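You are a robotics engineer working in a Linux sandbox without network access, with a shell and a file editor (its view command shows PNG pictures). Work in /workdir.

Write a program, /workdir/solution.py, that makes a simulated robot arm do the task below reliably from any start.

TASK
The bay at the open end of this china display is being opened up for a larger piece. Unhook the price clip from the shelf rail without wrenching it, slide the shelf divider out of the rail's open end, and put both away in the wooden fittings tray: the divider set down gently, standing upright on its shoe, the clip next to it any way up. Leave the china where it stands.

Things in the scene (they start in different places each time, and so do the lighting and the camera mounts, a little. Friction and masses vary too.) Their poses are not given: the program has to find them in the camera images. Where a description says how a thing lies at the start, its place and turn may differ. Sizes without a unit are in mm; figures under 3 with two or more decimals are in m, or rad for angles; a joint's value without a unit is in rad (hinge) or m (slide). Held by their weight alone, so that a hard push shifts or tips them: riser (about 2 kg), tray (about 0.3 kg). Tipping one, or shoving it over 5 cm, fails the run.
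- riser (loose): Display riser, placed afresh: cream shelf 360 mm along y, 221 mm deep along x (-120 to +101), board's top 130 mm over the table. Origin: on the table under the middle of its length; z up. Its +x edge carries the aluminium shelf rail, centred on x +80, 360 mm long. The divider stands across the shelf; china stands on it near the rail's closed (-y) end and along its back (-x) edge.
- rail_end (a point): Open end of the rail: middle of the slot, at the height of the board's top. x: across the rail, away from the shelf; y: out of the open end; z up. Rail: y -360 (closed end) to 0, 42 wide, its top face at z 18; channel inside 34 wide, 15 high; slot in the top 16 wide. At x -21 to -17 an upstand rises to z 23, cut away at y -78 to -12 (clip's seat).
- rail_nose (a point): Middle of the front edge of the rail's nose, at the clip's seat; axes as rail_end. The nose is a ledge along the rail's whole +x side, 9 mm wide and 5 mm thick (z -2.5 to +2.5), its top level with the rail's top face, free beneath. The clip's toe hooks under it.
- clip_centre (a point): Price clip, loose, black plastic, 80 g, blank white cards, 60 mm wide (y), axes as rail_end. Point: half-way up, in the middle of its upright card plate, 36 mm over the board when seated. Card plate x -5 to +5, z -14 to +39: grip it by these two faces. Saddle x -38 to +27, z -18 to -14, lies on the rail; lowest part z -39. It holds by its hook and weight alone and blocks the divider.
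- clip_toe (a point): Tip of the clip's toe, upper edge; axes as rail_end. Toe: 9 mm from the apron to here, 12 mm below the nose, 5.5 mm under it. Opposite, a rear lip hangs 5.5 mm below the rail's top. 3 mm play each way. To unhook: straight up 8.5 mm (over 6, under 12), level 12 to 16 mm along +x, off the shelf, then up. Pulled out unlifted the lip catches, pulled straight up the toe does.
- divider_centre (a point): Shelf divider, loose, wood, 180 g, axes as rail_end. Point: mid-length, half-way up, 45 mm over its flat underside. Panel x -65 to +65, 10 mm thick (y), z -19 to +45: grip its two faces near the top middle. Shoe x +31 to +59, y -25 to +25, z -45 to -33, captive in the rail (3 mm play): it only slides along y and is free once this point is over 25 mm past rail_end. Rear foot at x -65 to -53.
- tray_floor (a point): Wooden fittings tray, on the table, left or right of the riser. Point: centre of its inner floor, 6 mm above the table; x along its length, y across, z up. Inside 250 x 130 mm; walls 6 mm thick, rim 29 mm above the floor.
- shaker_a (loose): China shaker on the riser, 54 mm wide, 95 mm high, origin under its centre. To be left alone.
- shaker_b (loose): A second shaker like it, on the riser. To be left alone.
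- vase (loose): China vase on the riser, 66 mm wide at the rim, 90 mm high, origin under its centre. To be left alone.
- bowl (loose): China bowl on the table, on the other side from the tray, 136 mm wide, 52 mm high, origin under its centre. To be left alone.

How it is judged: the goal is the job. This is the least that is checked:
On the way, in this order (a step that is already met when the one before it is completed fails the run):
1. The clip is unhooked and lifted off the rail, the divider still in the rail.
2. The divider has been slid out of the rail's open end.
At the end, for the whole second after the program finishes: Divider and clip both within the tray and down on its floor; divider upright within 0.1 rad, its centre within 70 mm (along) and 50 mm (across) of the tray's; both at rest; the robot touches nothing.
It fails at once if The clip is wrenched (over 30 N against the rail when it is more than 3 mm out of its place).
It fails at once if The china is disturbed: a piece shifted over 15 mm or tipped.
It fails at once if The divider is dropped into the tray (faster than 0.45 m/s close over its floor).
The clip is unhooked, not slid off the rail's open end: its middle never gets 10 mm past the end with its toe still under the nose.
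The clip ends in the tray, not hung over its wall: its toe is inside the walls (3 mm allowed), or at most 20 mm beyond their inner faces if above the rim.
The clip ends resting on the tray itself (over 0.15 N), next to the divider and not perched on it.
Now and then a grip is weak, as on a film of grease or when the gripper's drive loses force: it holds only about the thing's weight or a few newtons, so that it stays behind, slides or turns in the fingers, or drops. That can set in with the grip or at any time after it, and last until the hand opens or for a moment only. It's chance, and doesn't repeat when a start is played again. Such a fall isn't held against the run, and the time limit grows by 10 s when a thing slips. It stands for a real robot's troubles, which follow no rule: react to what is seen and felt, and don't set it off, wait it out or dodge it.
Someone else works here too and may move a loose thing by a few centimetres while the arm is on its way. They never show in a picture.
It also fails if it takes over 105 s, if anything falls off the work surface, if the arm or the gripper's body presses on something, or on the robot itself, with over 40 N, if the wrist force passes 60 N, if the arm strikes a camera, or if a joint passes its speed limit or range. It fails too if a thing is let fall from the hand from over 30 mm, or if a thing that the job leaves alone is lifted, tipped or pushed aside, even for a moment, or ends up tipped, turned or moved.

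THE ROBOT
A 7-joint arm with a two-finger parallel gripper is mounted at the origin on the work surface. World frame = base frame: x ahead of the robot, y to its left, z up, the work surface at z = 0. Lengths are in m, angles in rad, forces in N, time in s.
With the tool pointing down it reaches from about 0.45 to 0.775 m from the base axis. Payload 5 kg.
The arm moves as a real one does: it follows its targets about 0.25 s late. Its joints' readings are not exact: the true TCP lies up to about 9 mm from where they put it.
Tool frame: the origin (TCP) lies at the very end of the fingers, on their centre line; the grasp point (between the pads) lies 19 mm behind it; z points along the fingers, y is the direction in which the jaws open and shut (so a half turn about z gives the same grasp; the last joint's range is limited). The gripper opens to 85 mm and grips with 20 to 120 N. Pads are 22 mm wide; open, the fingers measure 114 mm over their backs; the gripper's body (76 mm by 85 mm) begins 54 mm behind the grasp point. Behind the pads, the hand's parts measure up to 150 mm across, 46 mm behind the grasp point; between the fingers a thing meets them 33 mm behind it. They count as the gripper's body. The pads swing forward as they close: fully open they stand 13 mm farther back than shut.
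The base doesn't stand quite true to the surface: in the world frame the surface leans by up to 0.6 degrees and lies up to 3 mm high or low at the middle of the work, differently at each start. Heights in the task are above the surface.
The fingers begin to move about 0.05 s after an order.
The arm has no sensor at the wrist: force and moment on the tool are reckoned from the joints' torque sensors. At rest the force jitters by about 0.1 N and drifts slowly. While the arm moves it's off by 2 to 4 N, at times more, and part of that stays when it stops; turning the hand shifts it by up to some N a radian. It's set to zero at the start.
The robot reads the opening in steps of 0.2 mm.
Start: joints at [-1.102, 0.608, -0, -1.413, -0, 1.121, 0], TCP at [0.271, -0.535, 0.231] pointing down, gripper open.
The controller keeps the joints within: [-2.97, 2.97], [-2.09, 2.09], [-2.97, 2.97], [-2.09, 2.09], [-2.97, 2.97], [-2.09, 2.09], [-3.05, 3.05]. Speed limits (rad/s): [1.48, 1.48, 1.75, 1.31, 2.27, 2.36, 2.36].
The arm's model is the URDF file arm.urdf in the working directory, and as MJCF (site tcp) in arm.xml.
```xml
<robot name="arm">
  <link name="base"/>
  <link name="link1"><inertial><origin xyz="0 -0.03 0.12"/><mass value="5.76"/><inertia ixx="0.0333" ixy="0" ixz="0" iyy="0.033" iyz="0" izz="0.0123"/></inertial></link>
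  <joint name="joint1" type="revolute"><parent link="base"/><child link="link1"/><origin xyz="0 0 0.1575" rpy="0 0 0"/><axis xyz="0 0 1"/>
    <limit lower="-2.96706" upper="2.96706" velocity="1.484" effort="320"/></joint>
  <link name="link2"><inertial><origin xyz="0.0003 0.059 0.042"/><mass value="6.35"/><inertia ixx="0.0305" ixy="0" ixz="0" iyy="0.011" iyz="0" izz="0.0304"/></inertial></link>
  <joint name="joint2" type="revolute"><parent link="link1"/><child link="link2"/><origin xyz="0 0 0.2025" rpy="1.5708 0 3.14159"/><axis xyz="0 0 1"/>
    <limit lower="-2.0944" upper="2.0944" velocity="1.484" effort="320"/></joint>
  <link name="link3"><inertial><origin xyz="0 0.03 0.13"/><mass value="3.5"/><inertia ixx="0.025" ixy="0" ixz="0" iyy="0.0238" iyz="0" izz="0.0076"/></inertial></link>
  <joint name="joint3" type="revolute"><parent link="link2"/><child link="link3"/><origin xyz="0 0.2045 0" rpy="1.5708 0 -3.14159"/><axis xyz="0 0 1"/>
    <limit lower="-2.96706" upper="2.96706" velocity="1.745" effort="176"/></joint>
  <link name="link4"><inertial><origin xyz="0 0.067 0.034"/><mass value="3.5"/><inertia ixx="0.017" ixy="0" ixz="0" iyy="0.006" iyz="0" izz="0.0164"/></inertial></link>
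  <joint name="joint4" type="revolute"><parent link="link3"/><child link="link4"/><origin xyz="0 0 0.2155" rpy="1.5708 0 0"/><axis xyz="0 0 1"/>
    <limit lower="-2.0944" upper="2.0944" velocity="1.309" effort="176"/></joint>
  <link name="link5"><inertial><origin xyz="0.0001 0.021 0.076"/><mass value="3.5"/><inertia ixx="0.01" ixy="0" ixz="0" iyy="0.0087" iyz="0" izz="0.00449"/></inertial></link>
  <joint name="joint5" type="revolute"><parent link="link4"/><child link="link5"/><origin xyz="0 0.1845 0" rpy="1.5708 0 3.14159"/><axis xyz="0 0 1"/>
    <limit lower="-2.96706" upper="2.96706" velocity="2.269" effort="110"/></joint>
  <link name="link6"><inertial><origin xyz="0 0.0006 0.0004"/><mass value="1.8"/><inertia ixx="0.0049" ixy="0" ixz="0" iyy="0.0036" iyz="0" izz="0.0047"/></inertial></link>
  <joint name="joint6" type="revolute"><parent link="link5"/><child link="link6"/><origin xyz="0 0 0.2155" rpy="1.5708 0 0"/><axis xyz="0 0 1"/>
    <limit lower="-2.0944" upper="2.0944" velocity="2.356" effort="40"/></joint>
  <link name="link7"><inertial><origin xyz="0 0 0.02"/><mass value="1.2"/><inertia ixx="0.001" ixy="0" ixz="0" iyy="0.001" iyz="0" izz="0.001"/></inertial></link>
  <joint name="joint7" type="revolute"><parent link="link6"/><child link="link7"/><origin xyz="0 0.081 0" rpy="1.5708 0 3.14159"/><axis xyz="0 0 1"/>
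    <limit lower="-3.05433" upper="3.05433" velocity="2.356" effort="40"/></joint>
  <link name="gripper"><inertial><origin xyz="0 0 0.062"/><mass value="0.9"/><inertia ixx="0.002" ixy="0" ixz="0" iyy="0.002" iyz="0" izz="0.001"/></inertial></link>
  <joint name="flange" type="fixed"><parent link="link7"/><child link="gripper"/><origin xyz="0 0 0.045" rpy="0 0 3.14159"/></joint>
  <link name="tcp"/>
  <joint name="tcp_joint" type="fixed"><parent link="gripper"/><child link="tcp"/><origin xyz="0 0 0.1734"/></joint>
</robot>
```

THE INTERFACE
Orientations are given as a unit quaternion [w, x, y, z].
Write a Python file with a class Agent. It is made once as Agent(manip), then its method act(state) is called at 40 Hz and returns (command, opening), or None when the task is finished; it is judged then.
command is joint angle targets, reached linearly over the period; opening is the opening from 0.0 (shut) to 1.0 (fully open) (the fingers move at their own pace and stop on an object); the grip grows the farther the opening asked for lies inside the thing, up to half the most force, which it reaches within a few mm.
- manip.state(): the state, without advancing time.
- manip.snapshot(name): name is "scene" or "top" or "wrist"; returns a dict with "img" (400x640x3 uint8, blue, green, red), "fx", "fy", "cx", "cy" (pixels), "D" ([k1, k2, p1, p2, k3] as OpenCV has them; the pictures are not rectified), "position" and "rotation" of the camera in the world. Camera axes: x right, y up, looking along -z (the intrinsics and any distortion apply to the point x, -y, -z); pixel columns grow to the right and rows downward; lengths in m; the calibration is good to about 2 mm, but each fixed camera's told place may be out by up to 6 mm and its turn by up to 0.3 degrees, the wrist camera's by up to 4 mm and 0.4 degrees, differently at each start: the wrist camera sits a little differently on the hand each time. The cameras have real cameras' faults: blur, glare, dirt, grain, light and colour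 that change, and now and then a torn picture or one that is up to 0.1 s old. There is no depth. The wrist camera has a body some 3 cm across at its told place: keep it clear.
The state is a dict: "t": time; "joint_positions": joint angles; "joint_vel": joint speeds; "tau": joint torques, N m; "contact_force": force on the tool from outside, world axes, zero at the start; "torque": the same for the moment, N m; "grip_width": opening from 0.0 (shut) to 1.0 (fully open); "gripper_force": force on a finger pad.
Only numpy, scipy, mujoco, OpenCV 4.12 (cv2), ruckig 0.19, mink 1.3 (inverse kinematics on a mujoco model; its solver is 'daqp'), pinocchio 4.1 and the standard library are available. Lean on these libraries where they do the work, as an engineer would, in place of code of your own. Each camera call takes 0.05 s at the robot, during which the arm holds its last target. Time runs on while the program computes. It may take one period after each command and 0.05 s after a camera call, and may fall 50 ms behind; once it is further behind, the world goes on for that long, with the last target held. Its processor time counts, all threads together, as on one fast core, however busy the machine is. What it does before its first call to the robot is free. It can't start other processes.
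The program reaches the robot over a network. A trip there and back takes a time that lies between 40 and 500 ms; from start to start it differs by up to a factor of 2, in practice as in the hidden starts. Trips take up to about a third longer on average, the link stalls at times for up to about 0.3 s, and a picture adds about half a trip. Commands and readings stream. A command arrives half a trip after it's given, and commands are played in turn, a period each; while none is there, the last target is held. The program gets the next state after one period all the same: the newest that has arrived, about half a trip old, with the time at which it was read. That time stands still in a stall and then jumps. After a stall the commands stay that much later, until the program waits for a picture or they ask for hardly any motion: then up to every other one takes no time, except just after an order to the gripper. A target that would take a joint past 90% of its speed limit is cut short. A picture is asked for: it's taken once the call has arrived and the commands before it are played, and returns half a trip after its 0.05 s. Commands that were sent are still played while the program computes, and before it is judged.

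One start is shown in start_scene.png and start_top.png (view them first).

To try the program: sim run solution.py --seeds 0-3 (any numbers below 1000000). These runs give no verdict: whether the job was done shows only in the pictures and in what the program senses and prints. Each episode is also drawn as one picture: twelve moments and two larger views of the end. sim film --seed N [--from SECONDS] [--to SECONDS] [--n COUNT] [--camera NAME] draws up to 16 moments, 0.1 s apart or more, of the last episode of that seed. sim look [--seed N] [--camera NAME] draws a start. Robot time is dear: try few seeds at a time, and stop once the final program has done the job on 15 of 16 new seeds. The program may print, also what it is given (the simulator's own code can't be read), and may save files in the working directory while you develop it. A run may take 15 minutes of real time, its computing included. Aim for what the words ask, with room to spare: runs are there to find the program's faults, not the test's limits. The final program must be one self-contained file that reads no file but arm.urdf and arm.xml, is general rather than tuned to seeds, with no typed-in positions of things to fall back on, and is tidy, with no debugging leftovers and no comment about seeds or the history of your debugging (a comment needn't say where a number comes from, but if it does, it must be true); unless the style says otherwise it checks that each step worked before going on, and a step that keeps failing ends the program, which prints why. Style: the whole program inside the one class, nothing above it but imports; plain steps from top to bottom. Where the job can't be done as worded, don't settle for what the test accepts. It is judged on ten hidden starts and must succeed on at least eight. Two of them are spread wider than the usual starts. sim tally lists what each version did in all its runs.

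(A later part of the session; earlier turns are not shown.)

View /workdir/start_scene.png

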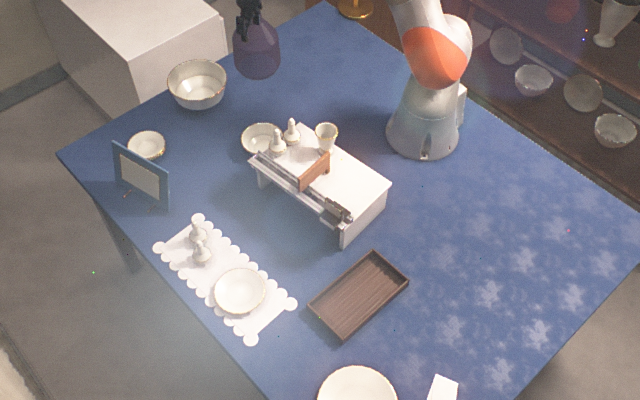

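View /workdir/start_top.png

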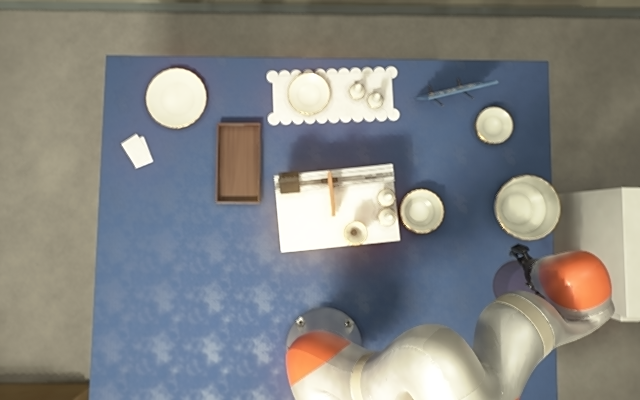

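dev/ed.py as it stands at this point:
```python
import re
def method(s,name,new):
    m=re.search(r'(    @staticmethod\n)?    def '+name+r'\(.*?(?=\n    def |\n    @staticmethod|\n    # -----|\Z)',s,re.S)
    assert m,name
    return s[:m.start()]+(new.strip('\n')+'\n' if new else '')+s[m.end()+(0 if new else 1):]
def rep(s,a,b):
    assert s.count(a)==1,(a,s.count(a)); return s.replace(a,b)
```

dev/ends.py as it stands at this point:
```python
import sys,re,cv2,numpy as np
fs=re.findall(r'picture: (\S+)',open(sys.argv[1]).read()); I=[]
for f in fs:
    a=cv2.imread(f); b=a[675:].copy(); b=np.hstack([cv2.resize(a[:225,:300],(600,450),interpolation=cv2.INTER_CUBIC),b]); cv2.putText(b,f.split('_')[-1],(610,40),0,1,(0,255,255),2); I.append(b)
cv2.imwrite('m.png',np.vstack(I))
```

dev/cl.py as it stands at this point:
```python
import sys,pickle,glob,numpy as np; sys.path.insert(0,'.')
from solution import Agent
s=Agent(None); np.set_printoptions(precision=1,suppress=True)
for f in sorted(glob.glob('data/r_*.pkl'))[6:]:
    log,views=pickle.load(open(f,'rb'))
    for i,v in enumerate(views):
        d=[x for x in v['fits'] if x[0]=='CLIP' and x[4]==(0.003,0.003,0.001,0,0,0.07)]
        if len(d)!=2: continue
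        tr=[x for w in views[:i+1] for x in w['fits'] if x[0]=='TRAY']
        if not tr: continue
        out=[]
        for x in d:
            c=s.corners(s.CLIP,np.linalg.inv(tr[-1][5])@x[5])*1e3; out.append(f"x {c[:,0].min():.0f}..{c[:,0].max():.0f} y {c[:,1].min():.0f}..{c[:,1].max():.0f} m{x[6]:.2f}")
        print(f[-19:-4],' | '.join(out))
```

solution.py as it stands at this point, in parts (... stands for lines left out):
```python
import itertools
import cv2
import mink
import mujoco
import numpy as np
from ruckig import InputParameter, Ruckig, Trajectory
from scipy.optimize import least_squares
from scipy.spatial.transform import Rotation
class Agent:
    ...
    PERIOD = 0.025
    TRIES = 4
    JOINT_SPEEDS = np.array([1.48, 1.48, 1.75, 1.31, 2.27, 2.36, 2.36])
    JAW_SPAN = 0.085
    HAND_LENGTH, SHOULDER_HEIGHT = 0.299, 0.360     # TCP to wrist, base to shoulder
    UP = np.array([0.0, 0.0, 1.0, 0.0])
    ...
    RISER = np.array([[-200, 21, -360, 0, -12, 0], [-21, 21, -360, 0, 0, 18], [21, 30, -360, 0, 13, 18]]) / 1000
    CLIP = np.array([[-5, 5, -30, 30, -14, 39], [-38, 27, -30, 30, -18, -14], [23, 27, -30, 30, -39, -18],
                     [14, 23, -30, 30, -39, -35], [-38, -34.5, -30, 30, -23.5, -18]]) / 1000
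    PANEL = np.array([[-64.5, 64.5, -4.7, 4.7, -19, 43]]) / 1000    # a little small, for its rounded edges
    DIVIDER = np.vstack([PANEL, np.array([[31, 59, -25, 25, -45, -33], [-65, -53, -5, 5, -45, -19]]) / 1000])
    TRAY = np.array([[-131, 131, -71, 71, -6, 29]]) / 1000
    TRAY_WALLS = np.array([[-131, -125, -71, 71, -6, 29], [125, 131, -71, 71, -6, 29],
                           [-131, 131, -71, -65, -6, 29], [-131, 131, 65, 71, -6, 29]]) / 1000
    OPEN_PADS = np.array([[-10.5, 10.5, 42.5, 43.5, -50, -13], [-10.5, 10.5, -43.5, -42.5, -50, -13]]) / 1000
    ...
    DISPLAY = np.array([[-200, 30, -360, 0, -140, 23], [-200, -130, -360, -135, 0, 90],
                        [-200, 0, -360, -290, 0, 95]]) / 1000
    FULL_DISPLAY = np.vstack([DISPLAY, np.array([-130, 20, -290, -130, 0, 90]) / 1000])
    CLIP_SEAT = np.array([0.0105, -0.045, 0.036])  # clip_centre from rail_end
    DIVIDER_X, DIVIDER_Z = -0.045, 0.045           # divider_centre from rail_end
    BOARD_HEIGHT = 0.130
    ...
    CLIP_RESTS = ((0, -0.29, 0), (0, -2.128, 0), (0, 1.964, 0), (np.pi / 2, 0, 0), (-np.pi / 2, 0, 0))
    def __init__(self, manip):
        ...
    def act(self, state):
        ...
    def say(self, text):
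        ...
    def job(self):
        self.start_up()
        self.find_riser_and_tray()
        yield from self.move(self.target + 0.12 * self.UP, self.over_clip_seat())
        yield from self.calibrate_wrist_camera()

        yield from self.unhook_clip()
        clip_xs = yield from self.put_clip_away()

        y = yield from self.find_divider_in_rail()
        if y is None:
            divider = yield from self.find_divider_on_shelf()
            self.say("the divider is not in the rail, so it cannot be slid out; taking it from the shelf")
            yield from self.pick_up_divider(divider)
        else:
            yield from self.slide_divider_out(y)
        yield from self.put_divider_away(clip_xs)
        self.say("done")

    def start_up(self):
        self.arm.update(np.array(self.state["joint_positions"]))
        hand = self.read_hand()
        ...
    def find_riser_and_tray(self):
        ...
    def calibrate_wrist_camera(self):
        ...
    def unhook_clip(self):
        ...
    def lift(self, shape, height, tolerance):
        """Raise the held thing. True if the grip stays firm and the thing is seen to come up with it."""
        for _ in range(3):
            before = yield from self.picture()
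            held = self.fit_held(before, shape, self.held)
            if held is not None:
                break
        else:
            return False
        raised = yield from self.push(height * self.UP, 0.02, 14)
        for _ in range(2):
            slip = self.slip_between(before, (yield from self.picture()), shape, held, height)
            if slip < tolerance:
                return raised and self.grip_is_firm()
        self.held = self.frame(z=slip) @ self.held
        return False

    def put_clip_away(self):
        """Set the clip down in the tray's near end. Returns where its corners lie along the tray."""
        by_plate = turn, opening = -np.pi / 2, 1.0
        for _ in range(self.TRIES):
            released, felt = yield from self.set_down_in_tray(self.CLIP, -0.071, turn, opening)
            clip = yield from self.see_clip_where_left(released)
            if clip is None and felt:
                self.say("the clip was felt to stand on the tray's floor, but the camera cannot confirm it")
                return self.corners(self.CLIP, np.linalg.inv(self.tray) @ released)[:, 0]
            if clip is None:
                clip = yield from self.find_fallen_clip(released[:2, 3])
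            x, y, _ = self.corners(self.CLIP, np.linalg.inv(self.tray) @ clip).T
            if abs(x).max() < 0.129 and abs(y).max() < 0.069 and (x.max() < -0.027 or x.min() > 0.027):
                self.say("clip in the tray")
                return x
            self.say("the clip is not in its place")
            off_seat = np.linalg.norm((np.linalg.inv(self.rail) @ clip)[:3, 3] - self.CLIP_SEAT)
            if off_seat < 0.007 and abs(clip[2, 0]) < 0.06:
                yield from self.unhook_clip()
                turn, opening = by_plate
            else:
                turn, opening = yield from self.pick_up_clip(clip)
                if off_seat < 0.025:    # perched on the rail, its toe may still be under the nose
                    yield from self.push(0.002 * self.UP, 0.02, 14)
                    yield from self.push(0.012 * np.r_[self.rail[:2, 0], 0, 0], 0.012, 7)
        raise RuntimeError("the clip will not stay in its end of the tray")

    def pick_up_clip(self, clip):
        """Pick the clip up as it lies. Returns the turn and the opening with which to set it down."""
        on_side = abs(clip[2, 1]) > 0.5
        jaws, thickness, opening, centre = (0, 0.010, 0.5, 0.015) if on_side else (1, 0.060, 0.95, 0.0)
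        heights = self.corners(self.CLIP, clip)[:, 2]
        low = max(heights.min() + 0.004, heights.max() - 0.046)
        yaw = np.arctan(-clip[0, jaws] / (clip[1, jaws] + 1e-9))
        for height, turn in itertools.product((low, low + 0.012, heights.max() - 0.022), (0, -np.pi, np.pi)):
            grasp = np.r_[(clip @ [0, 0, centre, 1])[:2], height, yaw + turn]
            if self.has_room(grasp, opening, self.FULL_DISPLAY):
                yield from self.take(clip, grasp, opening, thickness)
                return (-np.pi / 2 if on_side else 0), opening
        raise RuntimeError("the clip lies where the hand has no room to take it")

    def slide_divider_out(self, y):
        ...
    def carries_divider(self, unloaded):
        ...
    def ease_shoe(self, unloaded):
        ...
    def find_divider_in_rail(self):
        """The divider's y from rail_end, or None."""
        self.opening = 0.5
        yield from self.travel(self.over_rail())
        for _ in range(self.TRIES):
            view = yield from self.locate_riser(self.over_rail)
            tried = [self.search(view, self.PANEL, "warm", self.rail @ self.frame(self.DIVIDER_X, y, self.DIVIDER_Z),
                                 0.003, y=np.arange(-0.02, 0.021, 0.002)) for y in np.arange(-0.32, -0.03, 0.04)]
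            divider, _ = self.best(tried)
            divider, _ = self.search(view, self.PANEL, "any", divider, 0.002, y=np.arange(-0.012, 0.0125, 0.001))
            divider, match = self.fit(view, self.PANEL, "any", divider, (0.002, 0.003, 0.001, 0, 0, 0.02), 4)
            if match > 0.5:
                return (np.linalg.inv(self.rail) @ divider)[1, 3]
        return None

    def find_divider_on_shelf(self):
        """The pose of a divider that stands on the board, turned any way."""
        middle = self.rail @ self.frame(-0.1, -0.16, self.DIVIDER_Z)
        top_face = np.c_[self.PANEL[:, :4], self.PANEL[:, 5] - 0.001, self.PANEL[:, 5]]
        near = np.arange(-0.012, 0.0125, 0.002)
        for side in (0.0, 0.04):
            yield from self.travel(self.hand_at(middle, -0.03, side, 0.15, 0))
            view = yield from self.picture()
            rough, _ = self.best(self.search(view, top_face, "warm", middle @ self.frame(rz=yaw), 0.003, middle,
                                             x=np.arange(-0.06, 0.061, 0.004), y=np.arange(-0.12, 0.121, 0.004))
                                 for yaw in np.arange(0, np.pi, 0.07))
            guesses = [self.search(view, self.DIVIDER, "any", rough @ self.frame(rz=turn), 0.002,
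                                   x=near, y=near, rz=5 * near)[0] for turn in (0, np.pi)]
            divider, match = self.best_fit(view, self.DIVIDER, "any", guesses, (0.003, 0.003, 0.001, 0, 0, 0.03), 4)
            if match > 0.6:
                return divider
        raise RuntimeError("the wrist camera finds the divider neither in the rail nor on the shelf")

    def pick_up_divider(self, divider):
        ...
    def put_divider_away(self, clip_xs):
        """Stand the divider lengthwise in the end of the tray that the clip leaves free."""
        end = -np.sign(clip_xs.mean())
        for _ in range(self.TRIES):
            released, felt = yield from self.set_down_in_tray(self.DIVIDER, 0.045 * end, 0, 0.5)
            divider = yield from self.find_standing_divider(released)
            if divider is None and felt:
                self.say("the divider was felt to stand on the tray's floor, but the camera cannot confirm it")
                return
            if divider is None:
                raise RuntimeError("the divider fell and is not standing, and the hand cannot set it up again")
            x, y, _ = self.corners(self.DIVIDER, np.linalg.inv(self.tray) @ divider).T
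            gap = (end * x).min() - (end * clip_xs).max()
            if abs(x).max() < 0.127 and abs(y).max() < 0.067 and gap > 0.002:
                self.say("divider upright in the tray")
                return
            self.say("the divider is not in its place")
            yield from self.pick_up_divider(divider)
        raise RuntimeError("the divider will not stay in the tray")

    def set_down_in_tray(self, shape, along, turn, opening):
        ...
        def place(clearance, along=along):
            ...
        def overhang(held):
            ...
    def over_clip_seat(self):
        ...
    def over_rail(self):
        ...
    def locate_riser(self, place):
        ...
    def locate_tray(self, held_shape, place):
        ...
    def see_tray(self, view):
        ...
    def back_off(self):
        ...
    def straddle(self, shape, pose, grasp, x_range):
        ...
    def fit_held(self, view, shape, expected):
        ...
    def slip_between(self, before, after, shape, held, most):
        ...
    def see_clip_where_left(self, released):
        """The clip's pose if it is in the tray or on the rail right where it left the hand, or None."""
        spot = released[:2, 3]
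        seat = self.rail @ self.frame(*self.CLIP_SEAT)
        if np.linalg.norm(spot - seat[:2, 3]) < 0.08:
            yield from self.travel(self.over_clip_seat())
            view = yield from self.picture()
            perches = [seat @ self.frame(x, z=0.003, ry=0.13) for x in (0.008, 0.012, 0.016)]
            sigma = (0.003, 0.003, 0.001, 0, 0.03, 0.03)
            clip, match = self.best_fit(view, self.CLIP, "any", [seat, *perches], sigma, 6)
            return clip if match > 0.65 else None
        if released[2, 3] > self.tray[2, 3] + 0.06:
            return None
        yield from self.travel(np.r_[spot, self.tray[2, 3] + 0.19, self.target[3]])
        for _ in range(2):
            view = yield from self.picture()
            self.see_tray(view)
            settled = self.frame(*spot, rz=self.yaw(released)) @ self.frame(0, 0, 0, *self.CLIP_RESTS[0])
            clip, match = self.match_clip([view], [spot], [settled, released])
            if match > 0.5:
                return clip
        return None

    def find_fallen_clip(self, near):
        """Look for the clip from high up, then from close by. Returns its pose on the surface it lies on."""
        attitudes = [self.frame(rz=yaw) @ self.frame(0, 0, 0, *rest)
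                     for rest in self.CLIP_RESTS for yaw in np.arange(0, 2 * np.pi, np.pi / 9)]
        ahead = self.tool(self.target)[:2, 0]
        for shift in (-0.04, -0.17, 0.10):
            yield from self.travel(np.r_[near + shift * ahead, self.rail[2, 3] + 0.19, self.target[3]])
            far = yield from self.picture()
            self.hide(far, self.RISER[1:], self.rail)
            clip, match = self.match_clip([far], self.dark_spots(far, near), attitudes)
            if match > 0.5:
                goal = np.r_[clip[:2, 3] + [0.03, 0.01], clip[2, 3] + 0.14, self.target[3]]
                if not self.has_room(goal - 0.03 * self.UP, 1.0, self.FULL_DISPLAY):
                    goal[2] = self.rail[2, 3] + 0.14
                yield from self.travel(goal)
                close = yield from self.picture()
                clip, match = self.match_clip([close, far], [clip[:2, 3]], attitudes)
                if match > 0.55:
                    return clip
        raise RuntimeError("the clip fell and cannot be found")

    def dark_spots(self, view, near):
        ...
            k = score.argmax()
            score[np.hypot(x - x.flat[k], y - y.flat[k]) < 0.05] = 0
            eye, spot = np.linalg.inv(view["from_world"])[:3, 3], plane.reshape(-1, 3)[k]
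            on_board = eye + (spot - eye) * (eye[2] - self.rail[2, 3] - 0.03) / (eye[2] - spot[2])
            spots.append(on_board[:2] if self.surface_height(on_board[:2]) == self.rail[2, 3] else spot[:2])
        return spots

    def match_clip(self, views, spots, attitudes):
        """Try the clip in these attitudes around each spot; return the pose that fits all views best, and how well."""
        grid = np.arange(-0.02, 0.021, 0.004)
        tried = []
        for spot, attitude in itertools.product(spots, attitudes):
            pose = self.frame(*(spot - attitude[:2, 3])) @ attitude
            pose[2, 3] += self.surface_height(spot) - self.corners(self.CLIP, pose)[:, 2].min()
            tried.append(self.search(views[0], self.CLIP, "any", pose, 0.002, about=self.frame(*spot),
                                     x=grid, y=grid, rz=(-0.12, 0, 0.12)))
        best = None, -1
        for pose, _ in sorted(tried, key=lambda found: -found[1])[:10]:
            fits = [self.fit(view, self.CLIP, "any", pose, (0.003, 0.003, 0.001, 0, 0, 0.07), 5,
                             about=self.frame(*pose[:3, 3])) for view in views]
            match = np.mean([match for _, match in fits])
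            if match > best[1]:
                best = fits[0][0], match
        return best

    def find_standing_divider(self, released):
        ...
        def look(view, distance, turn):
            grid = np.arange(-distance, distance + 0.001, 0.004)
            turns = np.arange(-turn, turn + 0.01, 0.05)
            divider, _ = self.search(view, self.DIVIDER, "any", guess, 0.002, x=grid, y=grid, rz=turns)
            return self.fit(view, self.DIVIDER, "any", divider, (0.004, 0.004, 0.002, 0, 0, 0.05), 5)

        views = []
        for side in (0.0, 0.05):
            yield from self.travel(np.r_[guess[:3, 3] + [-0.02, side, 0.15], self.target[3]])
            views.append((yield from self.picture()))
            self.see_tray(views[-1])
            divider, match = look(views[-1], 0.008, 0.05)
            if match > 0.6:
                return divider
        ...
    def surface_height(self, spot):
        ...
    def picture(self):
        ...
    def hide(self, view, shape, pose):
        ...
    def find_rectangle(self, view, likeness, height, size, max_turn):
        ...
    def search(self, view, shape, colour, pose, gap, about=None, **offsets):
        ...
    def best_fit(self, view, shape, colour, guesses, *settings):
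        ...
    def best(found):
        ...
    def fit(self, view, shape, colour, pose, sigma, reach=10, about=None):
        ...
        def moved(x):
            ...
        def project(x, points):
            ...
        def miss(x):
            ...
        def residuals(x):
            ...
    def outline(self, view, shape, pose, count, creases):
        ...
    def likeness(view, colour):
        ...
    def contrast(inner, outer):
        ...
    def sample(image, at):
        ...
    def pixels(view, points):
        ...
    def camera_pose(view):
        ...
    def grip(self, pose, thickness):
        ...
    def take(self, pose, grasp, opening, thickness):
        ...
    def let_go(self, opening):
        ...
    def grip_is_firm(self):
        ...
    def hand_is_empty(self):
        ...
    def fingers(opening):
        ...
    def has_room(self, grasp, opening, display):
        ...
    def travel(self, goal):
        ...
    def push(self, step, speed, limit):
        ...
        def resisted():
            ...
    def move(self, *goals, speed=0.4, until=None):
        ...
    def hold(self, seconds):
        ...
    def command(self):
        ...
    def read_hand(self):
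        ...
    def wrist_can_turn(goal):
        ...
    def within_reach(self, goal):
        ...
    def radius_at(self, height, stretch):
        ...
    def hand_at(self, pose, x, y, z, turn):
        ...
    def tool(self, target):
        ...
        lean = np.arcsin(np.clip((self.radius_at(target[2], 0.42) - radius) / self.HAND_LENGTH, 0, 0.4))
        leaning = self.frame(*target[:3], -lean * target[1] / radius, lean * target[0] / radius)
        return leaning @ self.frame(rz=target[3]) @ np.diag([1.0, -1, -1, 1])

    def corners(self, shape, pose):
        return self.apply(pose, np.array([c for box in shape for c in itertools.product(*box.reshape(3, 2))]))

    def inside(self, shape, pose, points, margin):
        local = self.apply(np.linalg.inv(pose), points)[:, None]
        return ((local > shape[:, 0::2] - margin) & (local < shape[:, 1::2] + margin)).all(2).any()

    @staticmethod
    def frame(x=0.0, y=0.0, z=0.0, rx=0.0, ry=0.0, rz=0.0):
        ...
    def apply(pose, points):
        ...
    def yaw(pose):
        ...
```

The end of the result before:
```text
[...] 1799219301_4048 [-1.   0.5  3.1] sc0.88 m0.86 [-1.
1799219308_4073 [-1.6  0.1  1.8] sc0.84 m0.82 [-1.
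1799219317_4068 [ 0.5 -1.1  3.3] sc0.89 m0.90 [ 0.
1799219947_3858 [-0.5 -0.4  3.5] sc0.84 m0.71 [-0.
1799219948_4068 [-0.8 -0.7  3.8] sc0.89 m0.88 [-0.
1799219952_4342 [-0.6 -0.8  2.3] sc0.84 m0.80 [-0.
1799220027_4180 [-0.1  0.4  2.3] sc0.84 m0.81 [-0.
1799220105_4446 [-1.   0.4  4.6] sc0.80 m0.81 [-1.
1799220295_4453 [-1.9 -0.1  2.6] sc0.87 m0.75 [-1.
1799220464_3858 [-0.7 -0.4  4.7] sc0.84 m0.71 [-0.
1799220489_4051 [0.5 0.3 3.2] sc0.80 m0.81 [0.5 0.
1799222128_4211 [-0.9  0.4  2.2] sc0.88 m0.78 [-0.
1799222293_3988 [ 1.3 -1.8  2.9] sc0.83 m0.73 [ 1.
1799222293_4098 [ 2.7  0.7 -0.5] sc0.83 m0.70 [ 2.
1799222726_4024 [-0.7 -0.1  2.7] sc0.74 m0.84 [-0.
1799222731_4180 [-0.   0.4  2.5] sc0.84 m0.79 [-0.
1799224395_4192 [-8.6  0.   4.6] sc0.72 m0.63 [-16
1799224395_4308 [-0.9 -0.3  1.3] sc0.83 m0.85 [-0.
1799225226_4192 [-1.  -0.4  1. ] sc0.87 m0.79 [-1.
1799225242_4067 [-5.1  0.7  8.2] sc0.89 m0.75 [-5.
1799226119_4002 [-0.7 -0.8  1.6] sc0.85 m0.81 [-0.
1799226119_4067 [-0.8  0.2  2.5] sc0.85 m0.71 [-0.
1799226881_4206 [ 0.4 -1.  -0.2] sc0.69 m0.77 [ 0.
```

```bash
cd /workdir; python3 - <<'E'
import sys; sys.path.insert(0,'dev')
from ed import *
s=open('solution.py').read()
s=rep(s,'''        for _ in range(2):
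            view = yield from self.picture()
            self.see_tray(view)
            settled = self.frame(*spot, rz=self.yaw(released)) @ self.frame(0, 0, 0, *self.CLIP_RESTS[0])
            clip, match = self.match_clip([view], [spot], [settled, released])
''','''        # Set down upright on its toe, it rocks back onto its lip.
        settled = self.frame(*spot, rz=self.yaw(released)) @ self.frame(-0.009, 0, 0, *self.CLIP_RESTS[0])
        for _ in range(2):
            view = yield from self.picture()
            self.see_tray(view)
            clip, match = self.best(self.match_clip([view], [pose[:2, 3]], [pose], 0.004)
                                    for pose in (settled, released))
''')
s=rep(s,"self.dark_spots(far, near), attitudes)","self.dark_spots(far, near), attitudes, 0.02)")
s=rep(s,"[clip[:2, 3]], attitudes)","[clip[:2, 3]], attitudes, 0.02)")
s=rep(s,"def match_clip(self, views, spots, attitudes):","def match_clip(self, views, spots, attitudes, distance):")
s=rep(s,'''        grid = np.arange(-0.02, 0.021, 0.004)
        tried = []''','''        grid = np.arange(-distance, distance + 0.001, 0.004)
        tried = []''')
s=rep(s,'''            if clip is None and felt:
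                self.say("the clip was felt to stand on the tray's floor, but the camera cannot confirm it")
                return self.corners(self.CLIP, np.linalg.inv(self.tray) @ released)[:, 0]
            if clip is None:
                clip = yield from self.find_fallen_clip(released[:2, 3])
            x, y, _ = self.corners(self.CLIP, np.linalg.inv(self.tray) @ clip).T
            if abs(x).max() < 0.129 and abs(y).max() < 0.069 and (x.max() < -0.027 or x.min() > 0.027):
                self.say("clip in the tray")
                return x
''','''            if clip is None and felt and self.clip_is_in_place(released):
                self.say("the clip was felt to stand on the tray's floor, but the camera cannot confirm it")
                return self.in_tray(self.CLIP, released)[0]
            if clip is None:
                clip = yield from self.find_fallen_clip(released[:2, 3])
            if self.clip_is_in_place(clip):
                self.say("clip in the tray")
                return self.in_tray(self.CLIP, clip)[0]
''')
s=rep(s,'''    def pick_up_clip(self, clip):''','''    def clip_is_in_place(self, clip):
        """True if the clip is within the tray's walls and leaves one end free for the divider."""
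        x, y, _ = self.in_tray(self.CLIP, clip)
        return abs(x).max() < 0.129 and abs(y).max() < 0.069 and (x.max() < -0.027 or x.min() > 0.027)

    def pick_up_clip(self, clip):''')
s=rep(s,"x, y, _ = self.corners(self.DIVIDER, np.linalg.inv(self.tray) @ divider).T","x, y, _ = self.in_tray(self.DIVIDER, divider)")
s=rep(s,'''    def inside(self, shape''','''    def in_tray(self, shape, pose):
        """The x, y and z of the shape's corners in the tray's frame."""
        return self.corners(shape, np.linalg.inv(self.tray) @ pose).T

    def inside(self, shape''')
open('solution.py','w').write(s)
E
cat > dev/cl2.py <<'E'
import sys,pickle,glob,numpy as np; sys.path.insert(0,'.')
from solution import Agent
s=Agent(None)
for f in sorted(glob.glob('data/r_*.pkl'))[6:]:
    log,views=pickle.load(open(f,'rb'))
    for i,v in enumerate(views):
        d=[x for x in v['fits'] if x[0]=='CLIP' and x[4]==(0.003,0.003,0.001,0,0,0.07)]
        tr=[x for w in views[:i+1] for x in w['fits'] if x[0]=='TRAY']
        h=[(w,x) for w in views[i-1:i] for x in w['fits'] if x[0]=='CLIP' and x[4][4]==0.03]
        if len(d)!=2 or not tr or not h: continue
        s.tray=tr[-1][5]; s.rail=s.frame(5,5,.13); held=np.linalg.inv(h[0][0]['hand'])@h[0][1][3]
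        s.state=min([l for l in log if v['t']-4<l[0]['t']<v['t']],key=lambda l:l[1][2])[0]; rel=s.read_hand()@held
        settled = s.frame(*rel[:2,3], rz=s.yaw(rel)) @ s.frame(-0.009, 0, 0, *s.CLIP_RESTS[0]); out=[]
        for p in (settled,rel):
            c,m=s.match_clip([v],[p[:2,3]],[p],.004); x,y,_=s.in_tray(s.CLIP,c)*1e3; out.append(f"x {x.min():.0f}..{x.max():.0f} y {y.min():.0f}..{y.max():.0f} m{m:.2f}")
        print(f[-19:-4],' | '.join(out))
E
python3 dev/cl2.py; awk 'length>120{print FNR": "length}' solution.py
```

```text
1799219301_4048 x -110..-40 y -20..40 m0.81 | x -113..-45 y -23..40 m0.56
1799219308_4073 x -110..-40 y -43..18 m0.63 | x -113..-45 y -45..18 m0.58
1799219317_4068 x -110..-40 y -19..42 m0.77 | x -112..-46 y -20..41 m0.57
1799219947_3858 x -106..-36 y -18..43 m0.77 | x -109..-42 y -19..43 m0.50
1799219948_4068 x -107..-37 y -20..41 m0.77 | x -105..-39 y -21..40 m0.58
1799219952_4342 x -107..-37 y -41..19 m0.56 | x -107..-41 y -42..19 m0.52
1799220027_4180 x -104..-34 y -41..20 m0.66 | x -110..-40 y -45..20 m0.45
1799220105_4446 x -105..-35 y -20..41 m0.78 | x -107..-39 y -21..42 m0.56
1799220295_4453 x -108..-38 y -18..42 m0.69 | x -110..-42 y -20..43 m0.56
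1799220464_3858 x -107..-35 y -20..43 m0.67 | x -110..-41 y -20..43 m0.53
1799220489_4051 x -115..-45 y -43..18 m0.37 | x -106..-37 y -43..17 m0.68
1799221315_4098 x -106..-36 y -13..48 m0.72 | x -109..-41 y -14..48 m0.58
1799222075_3988 x -105..-34 y -50..12 m0.74 | x -107..-41 y -50..11 m0.58
1799222078_4098 x -106..-36 y -13..48 m0.73 | x -109..-41 y -14..49 m0.55
1799222128_4211 x -108..-38 y -49..13 m0.77 | x -111..-42 y -52..13 m0.56
1799222293_3988 x -105..-34 y -53..8 m0.71 | x -107..-41 y -49..12 m0.58
1799222293_4098 x -107..-36 y -13..48 m0.73 | x -109..-41 y -14..48 m0.55
1799222726_4024 x -109..-38 y -14..48 m0.60 | x -113..-38 y -13..59 m0.39
1799222731_4180 x -104..-35 y -48..13 m0.68 | x -110..-43 y -49..12 m0.55
1799224395_4192 x 33..104 y -13..48 m0.56 | x 32..101 y -16..49 m0.55
1799224395_4308 x -108..-37 y -14..47 m0.71 | x -106..-38 y -16..47 m0.48
1799225226_4192 x 33..104 y -13..49 m0.57 | x 29..99 y -16..49 m0.53
1799225242_4067 x 33..103 y -51..10 m0.84 | x 35..102 y -52..9 m0.55
1799226119_4002 x -107..-37 y -14..47 m0.76 | x -105..-39 y -13..48 m0.52
1799226119_4067 x -103..-33 y -53..7 m0.76 | x -98..-33 y -60..8 m0.74
1799226622_4206 x -106..-35 y -15..47 m0.74 | x -108..-39 y -16..48 m0.47
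1799226881_4206 x -106..-35 y -14..47 m0.73 | x -109..-39 y -17..48 m0.51
```

```bash
cd /workdir; python3 - <<'E'
import sys; sys.path.insert(0,'dev')
from ed import *
s=open('solution.py').read()
s=rep(s,'''        y = yield from self.find_divider_in_rail()
        if y is None:
            divider = yield from self.find_divider_on_shelf()
            self.say("the divider is not in the rail, so it cannot be slid out; taking it from the shelf")
            yield from self.pick_up_divider(divider)
        else:
            yield from self.slide_divider_out(y)
''','''        divider = yield from self.find_divider_in_rail()
        if divider is None:
            divider = yield from self.find_divider_on_shelf()
        from_end = np.linalg.inv(self.rail) @ divider
        if abs(from_end[0, 3] - self.DIVIDER_X) < 0.02 and abs(from_end[0, 0]) > 0.95:
            yield from self.slide_divider_out(from_end[1, 3])
        else:
            self.say("the divider is not in the rail, so it cannot be slid out; taking it from the shelf")
            yield from self.pick_up_divider(divider)
''')
s=rep(s,'''"""The divider's y from rail_end, or None."""''','''"""The pose of a divider that stands in the rail, or None."""''')
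s=rep(s,"return (np.linalg.inv(self.rail) @ divider)[1, 3]\n        return None","return divider\n        return None")
open('solution.py','w').write(s)
E
python3 -m pyflakes solution.py 2>/dev/null; sim run solution.py --seeds 404,600-602 | tee o.txt; python3 dev/ends.py o.txt; sim tally | tail -1
```

View /workdir/m.png

```text
seed 404: ran (66.49 s, 3.4 s of it while the program computed)
  peaks (forces smoothed over 0.04 s; joint_speed as a share of its limit): {'wrist_N': 20.79, 'joint_speed': 0.74}; upsets: ['tray was moved 27 mm at 27.7 s']
  printed:
     10.8 s: the clip did not come up with the hand
     16.1 s: the clip did not come up with the hand
     25.1 s: clip unhooked
     39.2 s: clip in the tray
     53.2 s: divider out of the rail
     64.9 s: divider upright in the tray
     64.9 s: done
seed 600: ran (60.52 s, 2.67 s of it while the program computed)
  peaks (forces smoothed over 0.04 s; joint_speed as a share of its limit): {'wrist_N': 19.01, 'joint_speed': 0.73}
  printed:
     15.7 s: clip unhooked
     30.7 s: clip in the tray
     44.0 s: divider out of the rail
     58.7 s: divider upright in the tray
     58.7 s: done
seed 601: ran (57.63 s, 3.12 s of it while the program computed)
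  peaks (forces smoothed over 0.04 s; joint_speed as a share of its limit): {'wrist_N': 17.48, 'joint_speed': 0.75}
  printed:
     10.5 s: the clip did not come up with the hand
     19.5 s: clip unhooked
     30.8 s: clip in the tray
     43.9 s: divider out of the rail
     55.9 s: divider upright in the tray
     55.9 s: done
seed 602: ran (54.63 s, 2.67 s of it while the program computed)
  peaks (forces smoothed over 0.04 s; joint_speed as a share of its limit): {'wrist_N': 25.32, 'joint_speed': 0.75}
  printed:
     15.2 s: clip unhooked
     26.8 s: clip in the tray
     40.9 s: divider out of the rail
     52.7 s: divider upright in the tray
     52.7 s: done
seed 404 drawn, picture: /workdir/pics/film_71_404.png
seed 600 drawn, picture: /workdir/pics/film_71_600.png
seed 601 drawn, picture: /workdir/pics/film_71_601.png
seed 602 drawn, picture: /workdir/pics/film_71_602.png
4 run
version 24, solution.py as it stands: 4 runs, on seeds 404,600-602; peak wrist force 25 N, highest fall 2 mm, largest shift of a thing to be left alone 0 mm
```

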